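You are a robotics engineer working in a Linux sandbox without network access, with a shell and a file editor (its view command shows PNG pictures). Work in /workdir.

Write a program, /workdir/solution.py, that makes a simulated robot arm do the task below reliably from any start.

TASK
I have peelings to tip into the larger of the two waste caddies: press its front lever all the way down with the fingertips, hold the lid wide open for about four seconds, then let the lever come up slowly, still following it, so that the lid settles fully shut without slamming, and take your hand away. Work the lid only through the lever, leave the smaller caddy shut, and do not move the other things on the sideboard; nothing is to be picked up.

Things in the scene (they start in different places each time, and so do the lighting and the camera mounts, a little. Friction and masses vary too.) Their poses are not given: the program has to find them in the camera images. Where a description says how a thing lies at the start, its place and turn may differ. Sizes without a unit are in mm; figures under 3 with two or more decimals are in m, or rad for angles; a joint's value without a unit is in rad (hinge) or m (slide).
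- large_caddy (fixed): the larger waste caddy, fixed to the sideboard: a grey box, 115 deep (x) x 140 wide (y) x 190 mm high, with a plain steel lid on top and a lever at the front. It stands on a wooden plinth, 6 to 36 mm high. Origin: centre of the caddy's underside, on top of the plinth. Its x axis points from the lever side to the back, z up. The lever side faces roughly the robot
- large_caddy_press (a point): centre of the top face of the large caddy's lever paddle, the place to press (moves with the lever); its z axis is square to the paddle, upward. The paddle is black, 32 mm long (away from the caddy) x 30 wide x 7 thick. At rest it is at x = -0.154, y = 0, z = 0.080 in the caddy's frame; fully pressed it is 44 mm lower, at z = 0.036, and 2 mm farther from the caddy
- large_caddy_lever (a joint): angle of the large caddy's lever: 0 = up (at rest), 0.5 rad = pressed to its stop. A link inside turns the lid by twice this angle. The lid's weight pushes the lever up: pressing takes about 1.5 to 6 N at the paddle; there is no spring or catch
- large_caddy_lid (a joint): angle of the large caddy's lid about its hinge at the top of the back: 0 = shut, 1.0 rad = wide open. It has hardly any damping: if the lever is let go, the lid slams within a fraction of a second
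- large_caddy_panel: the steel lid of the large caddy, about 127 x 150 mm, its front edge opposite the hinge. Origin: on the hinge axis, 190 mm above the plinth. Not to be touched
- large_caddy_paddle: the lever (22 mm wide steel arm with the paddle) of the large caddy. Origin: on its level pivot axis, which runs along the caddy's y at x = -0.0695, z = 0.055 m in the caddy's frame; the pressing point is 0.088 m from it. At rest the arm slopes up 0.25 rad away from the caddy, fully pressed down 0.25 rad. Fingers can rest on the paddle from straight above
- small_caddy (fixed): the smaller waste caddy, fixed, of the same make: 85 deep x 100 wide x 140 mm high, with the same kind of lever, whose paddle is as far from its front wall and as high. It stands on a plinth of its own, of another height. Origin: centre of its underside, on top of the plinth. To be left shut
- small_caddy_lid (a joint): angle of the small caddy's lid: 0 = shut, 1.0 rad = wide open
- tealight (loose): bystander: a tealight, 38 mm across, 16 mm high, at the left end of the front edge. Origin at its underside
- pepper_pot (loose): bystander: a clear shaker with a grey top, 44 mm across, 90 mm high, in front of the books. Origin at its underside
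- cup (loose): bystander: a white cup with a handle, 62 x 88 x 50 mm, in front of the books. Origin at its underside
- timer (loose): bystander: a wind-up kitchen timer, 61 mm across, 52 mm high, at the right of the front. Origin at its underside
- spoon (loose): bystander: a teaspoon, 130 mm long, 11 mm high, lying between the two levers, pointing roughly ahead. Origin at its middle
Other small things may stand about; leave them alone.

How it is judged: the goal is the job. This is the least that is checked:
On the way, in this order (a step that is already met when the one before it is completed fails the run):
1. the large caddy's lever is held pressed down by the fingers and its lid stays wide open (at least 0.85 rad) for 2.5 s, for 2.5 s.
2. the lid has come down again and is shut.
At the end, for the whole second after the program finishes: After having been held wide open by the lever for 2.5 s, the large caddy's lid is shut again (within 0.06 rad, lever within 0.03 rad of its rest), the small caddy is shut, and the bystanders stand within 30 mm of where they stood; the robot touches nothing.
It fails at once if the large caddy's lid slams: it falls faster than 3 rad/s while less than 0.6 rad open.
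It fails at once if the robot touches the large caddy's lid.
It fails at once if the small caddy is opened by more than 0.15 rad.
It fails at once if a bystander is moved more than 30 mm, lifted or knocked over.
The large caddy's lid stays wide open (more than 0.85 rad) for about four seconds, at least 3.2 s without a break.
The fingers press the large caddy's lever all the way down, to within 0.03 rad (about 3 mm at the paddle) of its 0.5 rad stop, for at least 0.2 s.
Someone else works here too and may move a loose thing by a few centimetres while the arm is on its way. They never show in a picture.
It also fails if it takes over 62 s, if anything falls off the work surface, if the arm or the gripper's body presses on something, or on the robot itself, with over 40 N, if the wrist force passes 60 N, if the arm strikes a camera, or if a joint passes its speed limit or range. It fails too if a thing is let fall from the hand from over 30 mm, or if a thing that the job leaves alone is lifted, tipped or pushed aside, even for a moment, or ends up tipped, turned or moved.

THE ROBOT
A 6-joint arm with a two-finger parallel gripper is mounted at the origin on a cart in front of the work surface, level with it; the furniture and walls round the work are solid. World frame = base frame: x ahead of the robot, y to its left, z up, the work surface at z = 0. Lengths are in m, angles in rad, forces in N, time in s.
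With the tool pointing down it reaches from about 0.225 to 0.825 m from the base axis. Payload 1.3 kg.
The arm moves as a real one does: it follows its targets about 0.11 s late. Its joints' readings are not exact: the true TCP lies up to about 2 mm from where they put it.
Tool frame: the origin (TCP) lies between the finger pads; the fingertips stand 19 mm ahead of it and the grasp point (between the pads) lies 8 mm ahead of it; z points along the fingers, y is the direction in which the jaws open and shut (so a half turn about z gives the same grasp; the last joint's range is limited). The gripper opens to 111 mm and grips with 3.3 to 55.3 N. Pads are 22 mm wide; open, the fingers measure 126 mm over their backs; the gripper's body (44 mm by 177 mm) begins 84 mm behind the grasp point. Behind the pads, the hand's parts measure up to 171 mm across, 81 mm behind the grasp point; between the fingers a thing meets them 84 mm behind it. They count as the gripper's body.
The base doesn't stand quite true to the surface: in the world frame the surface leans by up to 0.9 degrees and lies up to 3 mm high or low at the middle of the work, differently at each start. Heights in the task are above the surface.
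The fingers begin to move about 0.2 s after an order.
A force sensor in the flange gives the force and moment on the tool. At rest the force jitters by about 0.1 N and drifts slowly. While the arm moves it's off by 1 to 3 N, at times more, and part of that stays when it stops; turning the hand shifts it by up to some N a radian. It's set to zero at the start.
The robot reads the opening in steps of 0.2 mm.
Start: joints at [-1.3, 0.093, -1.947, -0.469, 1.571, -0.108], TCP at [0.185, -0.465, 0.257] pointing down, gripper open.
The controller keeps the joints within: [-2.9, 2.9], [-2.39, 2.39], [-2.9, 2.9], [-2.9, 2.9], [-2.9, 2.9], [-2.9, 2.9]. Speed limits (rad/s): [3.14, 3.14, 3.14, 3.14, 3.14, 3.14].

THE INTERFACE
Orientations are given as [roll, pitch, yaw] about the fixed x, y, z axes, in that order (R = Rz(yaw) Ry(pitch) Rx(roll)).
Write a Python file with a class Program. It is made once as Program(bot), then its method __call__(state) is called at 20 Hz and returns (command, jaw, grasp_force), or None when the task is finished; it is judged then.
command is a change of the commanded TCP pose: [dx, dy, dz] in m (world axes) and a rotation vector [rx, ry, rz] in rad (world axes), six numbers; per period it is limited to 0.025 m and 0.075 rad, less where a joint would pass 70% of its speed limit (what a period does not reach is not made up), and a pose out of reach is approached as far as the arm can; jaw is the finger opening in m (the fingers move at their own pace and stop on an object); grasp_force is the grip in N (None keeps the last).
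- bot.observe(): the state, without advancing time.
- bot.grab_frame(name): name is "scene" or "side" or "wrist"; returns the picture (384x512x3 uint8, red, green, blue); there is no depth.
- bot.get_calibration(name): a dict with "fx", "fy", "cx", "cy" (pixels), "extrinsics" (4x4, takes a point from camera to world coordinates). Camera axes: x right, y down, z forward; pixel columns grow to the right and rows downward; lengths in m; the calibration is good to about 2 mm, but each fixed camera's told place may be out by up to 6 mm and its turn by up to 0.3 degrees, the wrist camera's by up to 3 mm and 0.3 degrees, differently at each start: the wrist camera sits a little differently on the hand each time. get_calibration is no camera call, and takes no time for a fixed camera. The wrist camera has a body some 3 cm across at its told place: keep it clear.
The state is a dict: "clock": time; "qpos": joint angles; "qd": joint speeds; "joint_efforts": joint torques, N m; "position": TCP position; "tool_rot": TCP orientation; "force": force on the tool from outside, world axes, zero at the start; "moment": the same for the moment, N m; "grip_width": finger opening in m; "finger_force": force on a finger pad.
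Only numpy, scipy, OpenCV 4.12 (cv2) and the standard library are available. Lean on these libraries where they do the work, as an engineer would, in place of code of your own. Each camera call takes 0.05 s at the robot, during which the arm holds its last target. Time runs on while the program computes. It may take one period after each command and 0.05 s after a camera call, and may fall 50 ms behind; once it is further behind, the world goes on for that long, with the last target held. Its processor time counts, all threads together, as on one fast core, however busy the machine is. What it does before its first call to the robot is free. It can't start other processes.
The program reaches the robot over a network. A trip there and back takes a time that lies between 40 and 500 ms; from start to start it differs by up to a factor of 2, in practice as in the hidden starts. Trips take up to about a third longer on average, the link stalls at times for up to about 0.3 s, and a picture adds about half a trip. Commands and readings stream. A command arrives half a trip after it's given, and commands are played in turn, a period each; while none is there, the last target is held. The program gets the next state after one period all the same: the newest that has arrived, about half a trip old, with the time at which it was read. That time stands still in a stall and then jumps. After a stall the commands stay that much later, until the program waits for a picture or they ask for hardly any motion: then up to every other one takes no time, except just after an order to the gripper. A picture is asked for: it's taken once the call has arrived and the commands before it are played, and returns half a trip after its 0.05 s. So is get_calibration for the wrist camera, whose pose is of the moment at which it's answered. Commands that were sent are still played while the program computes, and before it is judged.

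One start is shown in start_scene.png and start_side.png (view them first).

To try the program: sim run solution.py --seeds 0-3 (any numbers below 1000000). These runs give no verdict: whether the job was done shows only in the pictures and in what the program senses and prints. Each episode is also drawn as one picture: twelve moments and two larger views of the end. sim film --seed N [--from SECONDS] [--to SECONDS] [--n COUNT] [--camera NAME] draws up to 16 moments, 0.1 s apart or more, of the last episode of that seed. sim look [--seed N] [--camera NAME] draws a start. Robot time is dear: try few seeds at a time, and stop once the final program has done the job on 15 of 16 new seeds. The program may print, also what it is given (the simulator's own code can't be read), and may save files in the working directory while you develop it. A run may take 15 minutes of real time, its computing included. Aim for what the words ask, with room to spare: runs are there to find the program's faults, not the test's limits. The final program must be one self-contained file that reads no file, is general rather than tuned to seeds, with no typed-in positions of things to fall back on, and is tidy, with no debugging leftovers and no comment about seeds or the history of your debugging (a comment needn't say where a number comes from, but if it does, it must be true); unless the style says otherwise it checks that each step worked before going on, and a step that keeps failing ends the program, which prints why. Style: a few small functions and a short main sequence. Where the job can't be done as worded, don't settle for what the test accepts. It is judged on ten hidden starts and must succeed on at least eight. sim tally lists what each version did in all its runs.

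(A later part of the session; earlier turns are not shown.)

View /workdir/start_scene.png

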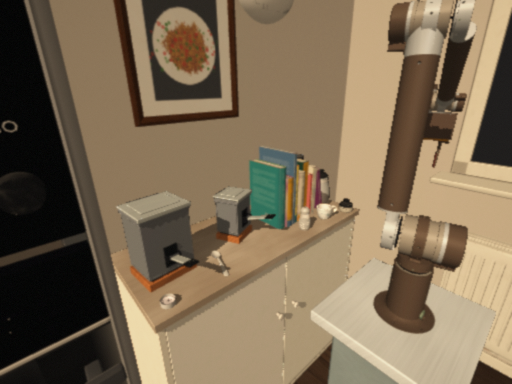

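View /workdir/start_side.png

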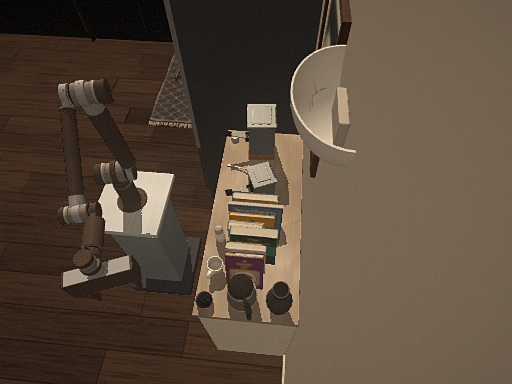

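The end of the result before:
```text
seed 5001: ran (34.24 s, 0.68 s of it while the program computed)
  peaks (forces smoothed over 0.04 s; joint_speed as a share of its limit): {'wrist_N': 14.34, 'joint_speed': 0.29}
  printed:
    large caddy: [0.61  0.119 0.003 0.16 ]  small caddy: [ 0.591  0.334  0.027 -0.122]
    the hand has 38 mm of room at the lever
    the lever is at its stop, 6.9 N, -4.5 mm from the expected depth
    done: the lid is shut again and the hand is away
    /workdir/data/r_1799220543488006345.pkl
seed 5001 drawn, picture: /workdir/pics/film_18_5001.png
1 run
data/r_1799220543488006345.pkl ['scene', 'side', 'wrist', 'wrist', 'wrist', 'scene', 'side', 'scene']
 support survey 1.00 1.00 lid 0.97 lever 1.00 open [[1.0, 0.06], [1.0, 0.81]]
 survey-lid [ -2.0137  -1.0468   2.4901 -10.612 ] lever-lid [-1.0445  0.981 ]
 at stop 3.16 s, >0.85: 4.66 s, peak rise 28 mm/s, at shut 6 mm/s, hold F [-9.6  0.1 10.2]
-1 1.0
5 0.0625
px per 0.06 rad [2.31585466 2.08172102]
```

```bash
cd /workdir; sim run solution.py --seeds 7000-7003; sim run solution.py --seeds 7004-7007
```

```text
seed 7000: ran (35.19 s, 0.9 s of it while the program computed)
  peaks (forces smoothed over 0.04 s; joint_speed as a share of its limit): {'wrist_N': 11.47, 'joint_speed': 0.28}
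  printed:
    large caddy: [ 0.612  0.137  0.032 -0.331]  small caddy: [0.502 0.353 0.021 0.323]
    the hand has 31 mm of room at the lever
    the lever is at its stop, 5.7 N, -0.4 mm from the expected depth
    done: the lid is shut again and the hand is away
seed 7001: ran (34.17 s, 0.9 s of it while the program computed)
  peaks (forces smoothed over 0.04 s; joint_speed as a share of its limit): {'wrist_N': 11.43, 'joint_speed': 0.28}
  printed:
    large caddy: [0.636 0.332 0.026 0.043]  small caddy: [ 0.617  0.075  0.012 -0.481]
    the hand has 38 mm of room at the lever
    the lever is at its stop, 7.3 N, -2.3 mm from the expected depth
    done: the lid is shut again and the hand is away
seed 7002: ran (33.57 s, 0.88 s of it while the program computed)
  peaks (forces smoothed over 0.04 s; joint_speed as a share of its limit): {'wrist_N': 12.61, 'joint_speed': 0.28}
  printed:
    large caddy: [ 0.628  0.277  0.006 -0.144]  small caddy: [ 0.563  0.039  0.022 -0.277]
    the hand has 38 mm of room at the lever
    the lever is at its stop, 7.4 N, -6.5 mm from the expected depth
    done: the lid is shut again and the hand is away
seed 7003: ran (35.55 s, 0.91 s of it while the program computed)
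  peaks (forces smoothed over 0.04 s; joint_speed as a share of its limit): {'wrist_N': 13.33, 'joint_speed': 0.28}
  printed:
    large caddy: [ 0.653  0.086  0.022 -0.294]  small caddy: [0.542 0.337 0.007 0.172]
    the hand has 38 mm of room at the lever
    the lever is at its stop, 6.2 N, -3.5 mm from the expected depth
    done: the lid is shut again and the hand is away
seed 7000 drawn, picture: /workdir/pics/film_22_7000.png
seed 7001 drawn, picture: /workdir/pics/film_22_7001.png
seed 7002 drawn, picture: /workdir/pics/film_22_7002.png
seed 7003 drawn, picture: /workdir/pics/film_22_7003.png
4 run
seed 7004: ran (35.4 s, 0.88 s of it while the program computed)
  peaks (forces smoothed over 0.04 s; joint_speed as a share of its limit): {'wrist_N': 10.23, 'joint_speed': 0.31}
  printed:
    large caddy: [0.589 0.065 0.034 0.084]  small caddy: [ 0.588  0.246  0.01  -0.25 ]
    the hand has 34 mm of room at the lever
    the lever is at its stop, 7.3 N, +3.5 mm from the expected depth
    done: the lid is shut again and the hand is away
seed 7005: ran (37.01 s, 0.81 s of it while the program computed)
  peaks (forces smoothed over 0.04 s; joint_speed as a share of its limit): {'wrist_N': 13.28, 'joint_speed': 0.28}
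  printed:
    large caddy: [ 0.617  0.096  0.025 -0.159]  small caddy: [0.471 0.389 0.017 0.031]
    the hand has 38 mm of room at the lever
    the lever is at its stop, 6.9 N, +2.2 mm from the expected depth
    done: the lid is shut again and the hand is away
seed 7006: ran (34.87 s, 0.92 s of it while the program computed)
  peaks (forces smoothed over 0.04 s; joint_speed as a share of its limit): {'wrist_N': 15.05, 'joint_speed': 0.28}
  printed:
    large caddy: [0.583 0.237 0.008 0.125]  small caddy: [ 0.63   0.027  0.006 -0.1  ]
    the hand has 38 mm of room at the lever
    the lever is at its stop, 6.6 N, -0.9 mm from the expected depth
    done: the lid is shut again and the hand is away
seed 7007: ran (35.95 s, 0.92 s of it while the program computed)
  peaks (forces smoothed over 0.04 s; joint_speed as a share of its limit): {'wrist_N': 15.14, 'joint_speed': 0.31}
  printed:
    large caddy: [0.598 0.086 0.018 0.221]  small caddy: [ 0.609  0.264  0.02  -0.309]
    the hand has 30 mm of room at the lever
    the lever is at its stop, 7.2 N, -7.0 mm from the expected depth
    done: the lid is shut again and the hand is away
seed 7004 drawn, picture: /workdir/pics/film_26_7004.png
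seed 7005 drawn, picture: /workdir/pics/film_26_7005.png
seed 7006 drawn, picture: /workdir/pics/film_26_7006.png
seed 7007 drawn, picture: /workdir/pics/film_26_7007.png
4 run
```

```bash
cd /workdir; sim run solution.py --seeds 7008-7011; sim run solution.py --seeds 7012-7015; python3 - <<'E'
import cv2,glob,numpy as np
for k in (0,1):
    rows=[]
    for s in range(7000+8*k,7008+8*k):
        im=cv2.imread(glob.glob(f'pics/film_*_{s}.png')[-1])
        cell=lambda i:cv2.resize(im[225*(i//4)+55:225*(i//4)+205,300*(i%4)+35:300*(i%4)+215],(300,250),interpolation=cv2.INTER_CUBIC)
        rows.append(np.hstack([cell(i) for i in (0,6,7,8,11)]+[cv2.resize(im[675:,:600],(333,250),interpolation=cv2.INTER_AREA)]))
    cv2.imwrite(f'm{k}.png',np.vstack(rows))
E
```

View /workdir/m0.png

View /workdir/m1.png

```text
seed 7008: ran (34.98 s, 0.92 s of it while the program computed)
  peaks (forces smoothed over 0.04 s; joint_speed as a share of its limit): {'wrist_N': 12.47, 'joint_speed': 0.28}
  printed:
    large caddy: [0.635 0.328 0.027 0.026]  small caddy: [0.636 0.059 0.027 0.186]
    the hand has 38 mm of room at the lever
    the lever is at its stop, 5.9 N, +3.0 mm from the expected depth
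    done: the lid is shut again and the hand is away
seed 7009: ran (33.74 s, 0.94 s of it while the program computed)
  peaks (forces smoothed over 0.04 s; joint_speed as a share of its limit): {'wrist_N': 13.0, 'joint_speed': 0.28}
  printed:
    large caddy: [ 0.619  0.308  0.014 -0.218]  small caddy: [0.6   0.031 0.025 0.222]
    the hand has 38 mm of room at the lever
    the lever is at its stop, 7.6 N, -4.0 mm from the expected depth
    done: the lid is shut again and the hand is away
seed 7010: ran (34.5 s, 0.92 s of it while the program computed)
  peaks (forces smoothed over 0.04 s; joint_speed as a share of its limit): {'wrist_N': 12.85, 'joint_speed': 0.28}
  printed:
    large caddy: [0.586 0.304 0.025 0.062]  small caddy: [ 0.606  0.13   0.005 -0.266]
    the hand has 38 mm of room at the lever
    the lever is at its stop, 7.3 N, -0.6 mm from the expected depth
    done: the lid is shut again and the hand is away
seed 7011: ran (36.67 s, 0.92 s of it while the program computed)
  peaks (forces smoothed over 0.04 s; joint_speed as a share of its limit): {'wrist_N': 13.58, 'joint_speed': 0.29}
  printed:
    large caddy: [0.609 0.058 0.025 0.088]  small caddy: [ 0.57   0.278  0.036 -0.246]
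    the hand has 36 mm of room at the lever
    the lever is at its stop, 7.4 N, +0.4 mm from the expected depth
    done: the lid is shut again and the hand is away
seed 7008 drawn, picture: /workdir/pics/film_30_7008.png
seed 7009 drawn, picture: /workdir/pics/film_30_7009.png
seed 7010 drawn, picture: /workdir/pics/film_30_7010.png
seed 7011 drawn, picture: /workdir/pics/film_30_7011.png
4 run
seed 7012: ran (34.48 s, 1.0 s of it while the program computed)
  peaks (forces smoothed over 0.04 s; joint_speed as a share of its limit): {'wrist_N': 10.95, 'joint_speed': 0.28}
  printed:
    large caddy: [0.536 0.334 0.019 0.158]  small caddy: [0.6   0.107 0.023 0.251]
    the hand has 38 mm of room at the lever
    the lever is at its stop, 7.3 N, -1.1 mm from the expected depth
    done: the lid is shut again and the hand is away
seed 7013: ran (35.26 s, 0.98 s of it while the program computed)
  peaks (forces smoothed over 0.04 s; joint_speed as a share of its limit): {'wrist_N': 14.2, 'joint_speed': 0.28}
  printed:
    large caddy: [ 0.608  0.183  0.008 -0.178]  small caddy: [ 0.608  0.353  0.021 -0.312]
    the hand has 38 mm of room at the lever
    the lever is at its stop, 5.8 N, +0.2 mm from the expected depth
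    done: the lid is shut again and the hand is away
seed 7014: ran (34.58 s, 1.03 s of it while the program computed)
  peaks (forces smoothed over 0.04 s; joint_speed as a share of its limit): {'wrist_N': 12.19, 'joint_speed': 0.28}
  printed:
    large caddy: [0.599 0.173 0.02  0.127]  small caddy: [ 0.506  0.344  0.036 -0.093]
    the hand has 38 mm of room at the lever
    the lever is at its stop, 7.2 N, +0.8 mm from the expected depth
    done: the lid is shut again and the hand is away
seed 7015: ran (36.4 s, 1.07 s of it while the program computed)
  peaks (forces smoothed over 0.04 s; joint_speed as a share of its limit): {'wrist_N': 8.69, 'joint_speed': 0.31}
  printed:
    large caddy: [ 0.532  0.328  0.017 -0.514]  small caddy: [0.622 0.149 0.001 0.133]
    the hand has 33 mm of room at the lever
    the lever is at its stop, 5.4 N, +4.7 mm from the expected depth
    done: the lid is shut again and the hand is away
seed 7012 drawn, picture: /workdir/pics/film_34_7012.png
seed 7013 drawn, picture: /workdir/pics/film_34_7013.png
seed 7014 drawn, picture: /workdir/pics/film_34_7014.png
seed 7015 drawn, picture: /workdir/pics/film_34_7015.png
4 run
```

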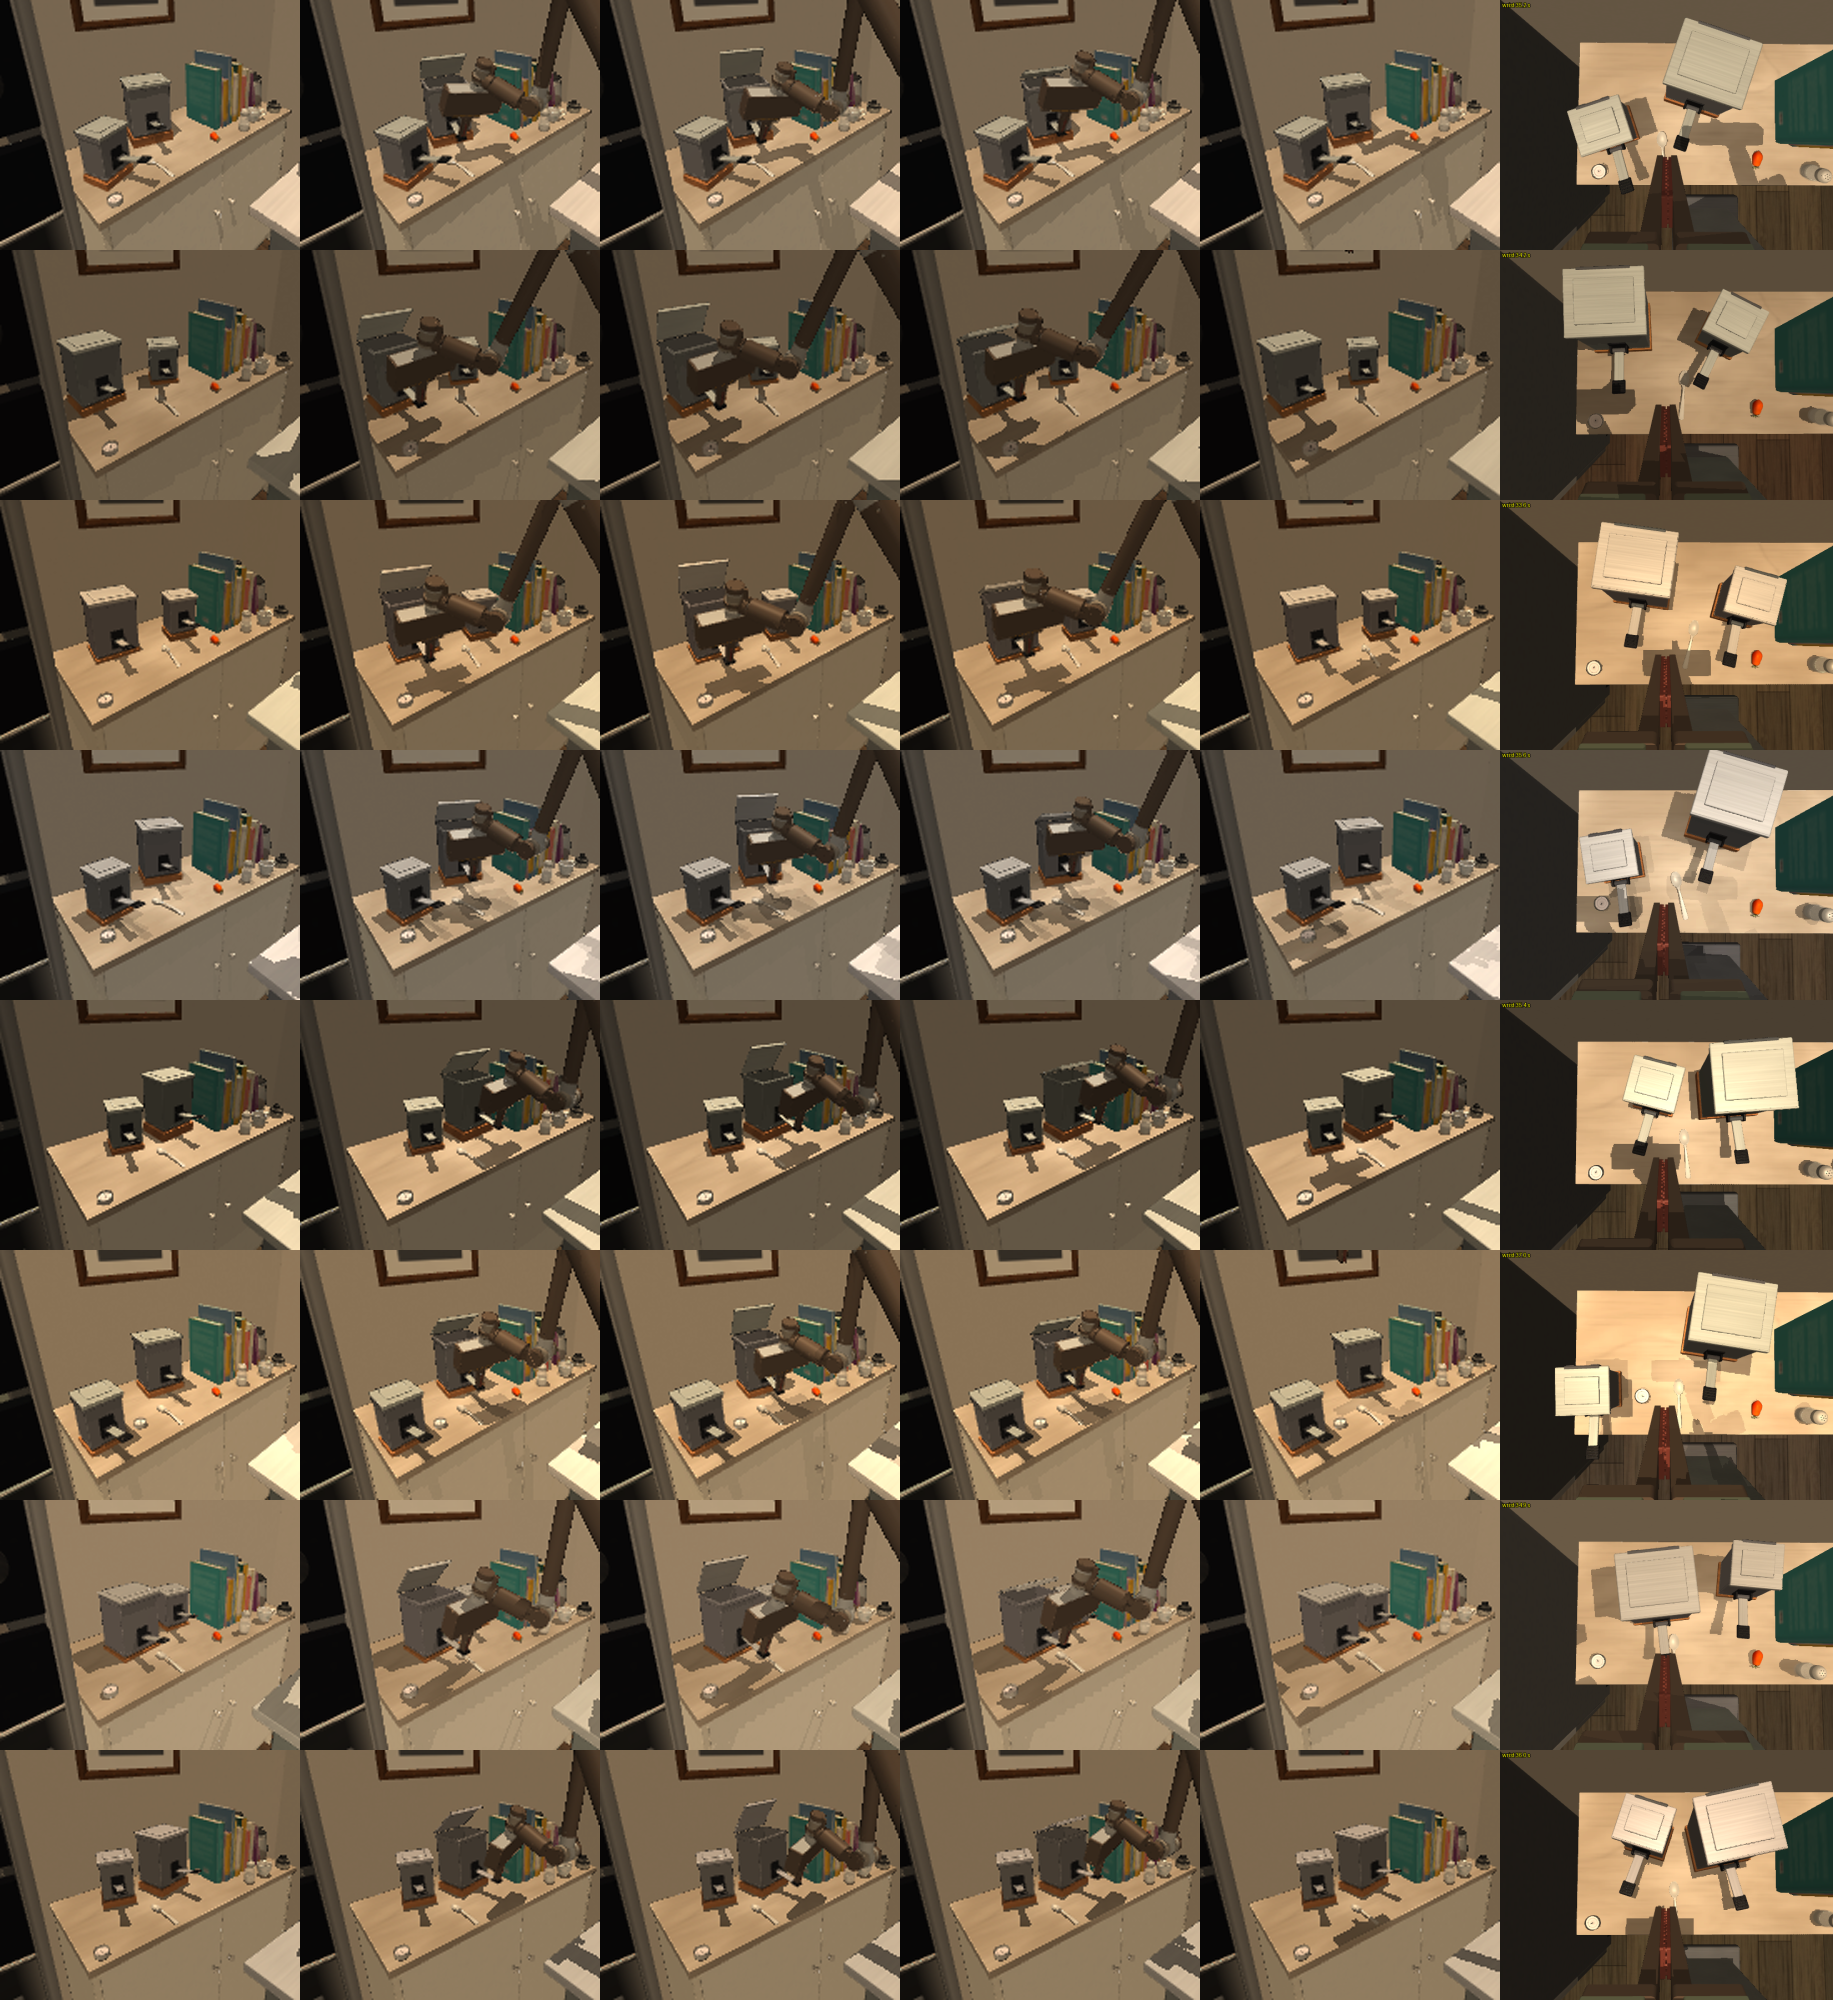

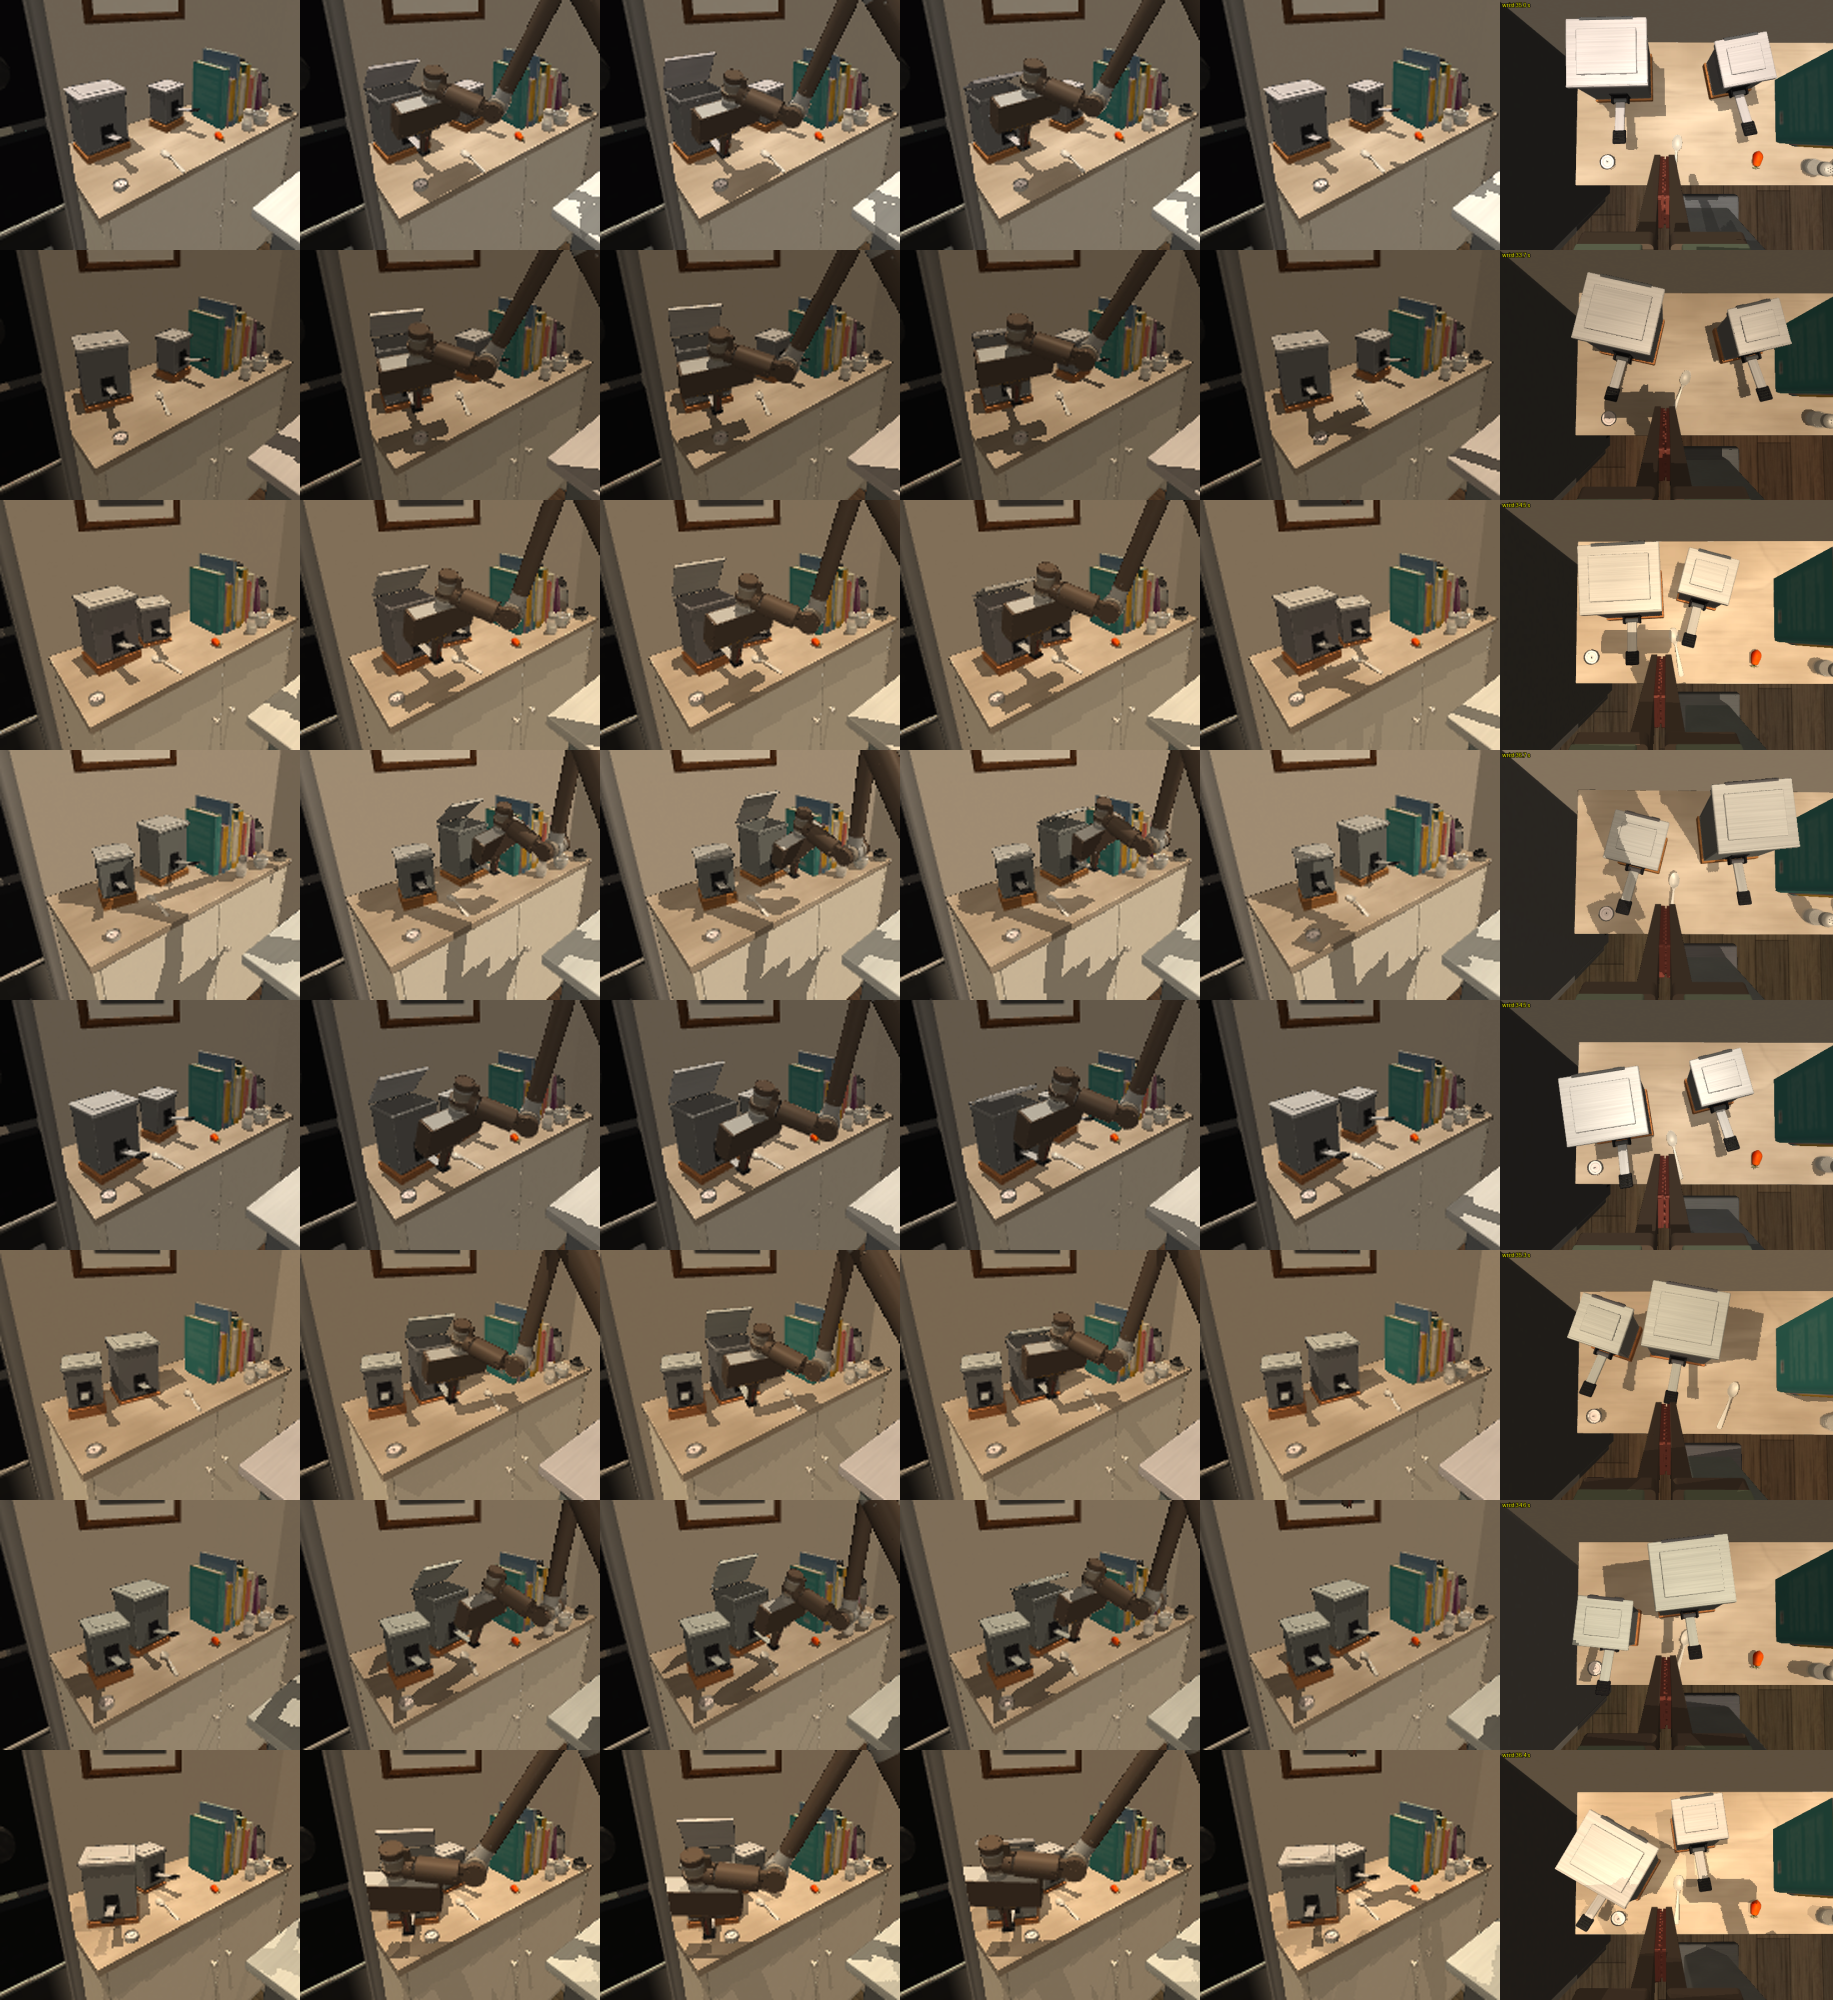

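```bash
cd /workdir; f=$(sim film --seed 7007 --from 20 --to 29 --n 16 --camera scene | awk '{print $2}'); cp $f f.png; sim tally; sed -n '/the steps/,$p' solution.py
```

View /workdir/f.png

```text
version 1, dev/probe0.py: 1 runs, on seeds 0; peak wrist force 0 N, highest fall 0 mm, largest shift of a thing to be left alone 0 mm
version 2, dev/probe1.py: 3 runs, on seeds 1-3; peak wrist force 2 N, highest fall 0 mm, largest shift of a thing to be left alone 0 mm
version 3, dev/logged.py: 2 runs, on seeds 2-3; peak wrist force 22 N, highest fall 0 mm, largest shift of a thing to be left alone 0 mm
version 4, dev/logged.py: 4 runs, on seeds 114,131,134,146; peak wrist force 20 N, highest fall 0 mm, largest shift of a thing to be left alone 0 mm
version 5, dev/logged.py: 3 runs, on seeds 112-113,5001; peak wrist force 33 N, highest fall 0 mm, largest shift of a thing to be left alone 0 mm
version 6, solution.py: 4 runs, on seeds 5000-5003; peak wrist force 31 N, highest fall 0 mm, largest shift of a thing to be left alone 0 mm
version 7, dev/logged.py: 1 runs, on seeds 5001; peak wrist force 14 N, highest fall 0 mm, largest shift of a thing to be left alone 0 mm
version 8, solution.py as it stands: 16 runs, on seeds 7000-7015; peak wrist force 15 N, highest fall 0 mm, largest shift of a thing to be left alone 0 mm
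# ---------------------------------------------------------------- the steps

SURVEY_PLACES = np.array([(0.48, 0.22, 0.66), (0.50, 0.12, 0.66), (0.50, 0.32, 0.66)])   # of the camera
CLOSE_UP = (-0.04, 0, 0.47)     # the camera's place in the large caddy's frame
LIFT = (0, 0, 0.14)             # from the start of the stroke to where the paddle is looked at
START_ANGLE = -0.2              # the stroke starts this far short of the paddle
PRESS_SPEED, FEEL_SPEED = 0.13, 0.06            # of the lever: at first, and near the stop
STOP_FORCE = 3.5                # the rise in force that marks the stop
BLOCKED_FORCE = 15.0
STOP_TOLERANCE = 0.15           # how far the stop may be from where the camera puts it
HOLD_TIME = 2.4                 # with the ends of both strokes, about four seconds wide open
RELEASE_TIME = 6.5
LAST_RETRY = 33.0               # a later retry would not finish in time


def find_caddies(arm):
    for place in SURVEY_PLACES:
        yield from arm.move_to(*camera_at(place))
        view = arm.look("wrist")
        large, small = (best_fit(view, c.edges(), lid_candidates(view, c)) for c in (LARGE, SMALL))
        seen = min(view.support(LARGE.edges(), large, 3), view.support(SMALL.edges(), small, 3))
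        if seen > 0.6 and np.linalg.norm(large[:2] - small[:2]) > 0.1:
            return large, small
    raise Failure("the two caddies were not found")


def measure_lid(arm, pose):
    """The large caddy's pose from a close look at its shut lid."""
    yield from arm.move_to(*camera_at(to_world(pose, CLOSE_UP), pose[3]))
    view = arm.look("wrist")
    pose = best_fit(view, LARGE.lid_edges(), around(pose))
    require(view.support(LARGE.lid_edges(), pose) > 0.6, "the large lid is not seen in the close-up")
    return pose


def reach_paddle(arm, pose, rotation):
    """Look at the paddle between the open fingers, then shut them and bring them just over it."""
    yield from arm.set_jaw(JAW_OPEN)
    yield from arm.move_to(tcp_on_paddle(pose, rotation, START_ANGLE) + LIFT, rotation)
    view = arm.look("wrist")
    pose = best_fit(view, LARGE.lever_edges(), around(pose), free=2)
    require(view.support(LARGE.lever_edges(), pose) > 0.4, "the lever is not where the lid puts it")
    stroke = Stroke(pose, rotation, START_ANGLE)
    yield from arm.set_jaw(JAW_SHUT)
    yield from arm.move_to(stroke.tcp(START_ANGLE), rotation, speed=0.1)
    return stroke


def press(arm, stroke):
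    """Push the lever down until the hand stalls against a rising force.
    Each step waits for a fresh reading, so that the hand never presses on unfelt."""
    forces, heights = [], []
    near_stop = LEVER_TRAVEL - STOP_TOLERANCE
    while stroke.angle < LEVER_TRAVEL + STOP_TOLERANCE + 0.04:
        clock = arm.state["clock"]
        forces.append(arm.state["force"][2])
        heights.append(arm.state["position"][2])
        angle = stroke.angle_at(arm.state["position"])
        if angle > near_stop:
            rise = forces[-1] - np.median(forces[-30:])
            stalled = heights[-3] - heights[-1] < FEEL_SPEED * PADDLE_REACH * PERIOD
            if rise > STOP_FORCE and stalled:
                print(f"the lever is at its stop, {forces[-1] - forces[0]:.1f} N, "
                      f"{(angle - LEVER_TRAVEL) * PADDLE_REACH * 1000:+.1f} mm from the expected depth")
                return
        require(forces[-1] - forces[0] < BLOCKED_FORCE, "the lever is blocked")
        speed = PRESS_SPEED if stroke.angle < near_stop else FEEL_SPEED
        yield stroke.step_to(stroke.angle + speed * PERIOD)
        yield from arm.wait_until(clock + PERIOD / 10)
    raise Failure("the lever's stop was not felt")


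def hold(arm, pose, shut_views):
    """Keep still, and check that a fixed camera now shows the lid standing open."""
    end = arm.state["clock"] + HOLD_TIME
    edges = LARGE.lid_edges(LID_OPEN)[:3]
    gain = max(arm.look(camera).support(edges, pose, 4) - shut.support(edges, pose, 4)
               for camera, shut in shut_views.items())
    yield from arm.wait_until(end)
    require(gain > 0.2, "the lid is not seen standing open")


def release(arm, stroke):
    """Follow the lever up, ever more slowly, until clear of it; then lift the hand."""
    progress = np.sin(np.pi / 2 * periods(RELEASE_TIME)[1:])
    for angle in stroke.angle + (START_ANGLE - stroke.angle) * progress:
        yield stroke.step_to(angle)
    yield from arm.wait_until(arm.state["clock"] + 0.3)
    yield from arm.move_to(stroke.tcp(START_ANGLE) + LIFT, stroke.rotation)


def work_lever(arm, pose, rotation, shut_views):
    """Press, hold and release; the lever is let up gently even if a check has failed."""
    for attempt in range(2):
        stroke = yield from reach_paddle(arm, pose, rotation)
        problem = None
        try:
            yield from press(arm, stroke)
            yield from hold(arm, pose, shut_views)
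        except Failure as failure:
            problem = failure
        yield from release(arm, stroke)
        if problem is None:
            return
        if attempt == 1 or arm.state["clock"] > LAST_RETRY:
            raise problem
        print("trying again:", problem)


def withdraw(arm, pose, shut_view):
    """Take the hand away, and check that the lid's front edge is back where it was."""
    yield from arm.move_to(*camera_at(SURVEY_PLACES[0]))
    front = LARGE.lid_edges()[:1]
    before, _, _ = shut_view.match(front, pose, 4)
    after, _, merit = arm.look("scene").match(front, pose, 4)
    back = (merit > 0) & (np.linalg.norm(after - before, axis=-1) < 1.2)
    require(back.mean() > 0.5, "the lid is not seen fully shut")


def job(arm):
    shut_views = {camera: arm.look(camera) for camera in ("scene", "side")}
    large, small = yield from find_caddies(arm)
    large = yield from measure_lid(arm, large)
    print("large caddy:", large.round(3), " small caddy:", small.round(3))
    yield from work_lever(arm, large, choose_rotation(large, small), shut_views)
    yield from withdraw(arm, large, shut_views["scene"])
    print("done: the lid is shut again and the hand is away")


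class Program:
    def __init__(self, bot):
        self.arm = Arm(bot)
        self.commands = job(self.arm)

    def __call__(self, state):
        self.arm.state = state
        try:
            command = next(self.commands, None)
        except Failure as failure:
            print("stopped:", failure)
            return None
        return None if command is None else (command, self.arm.jaw, GRIP)
```

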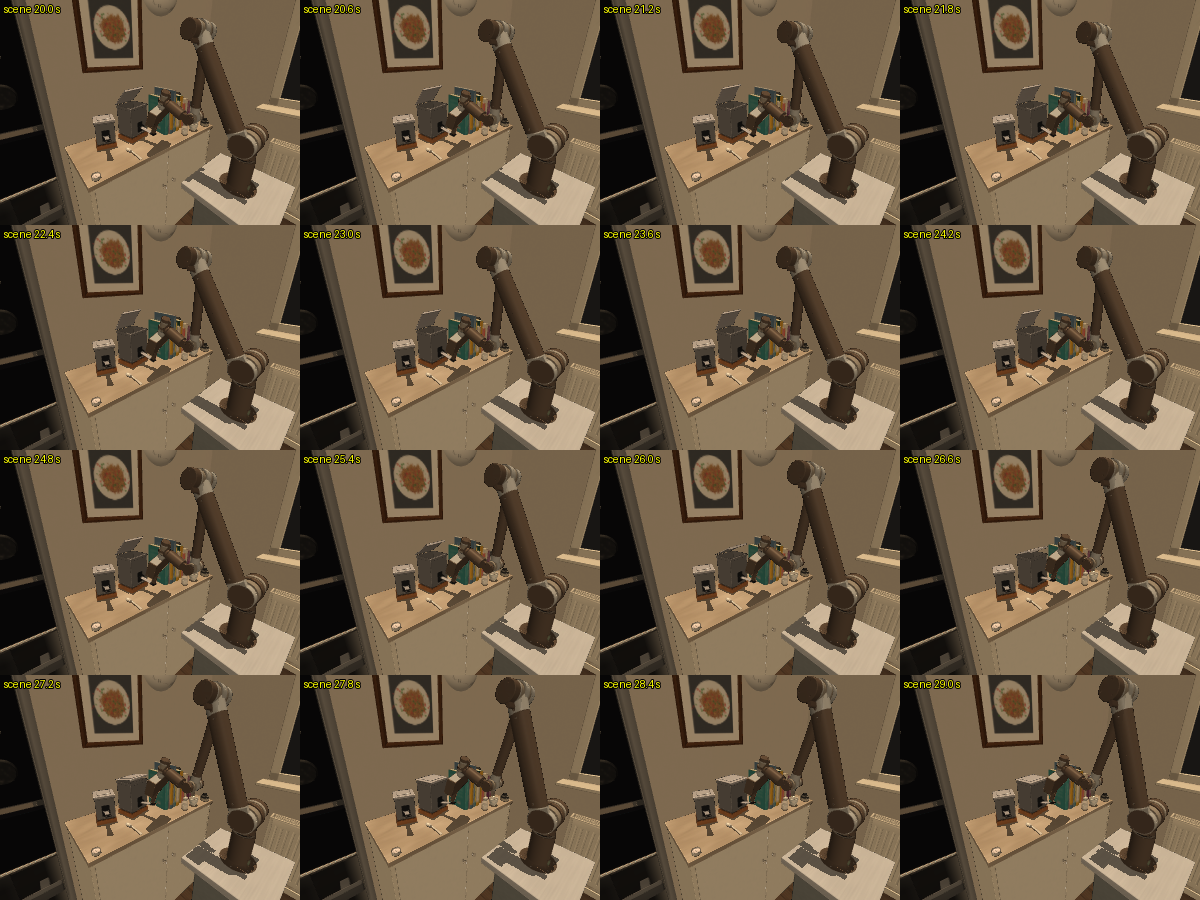

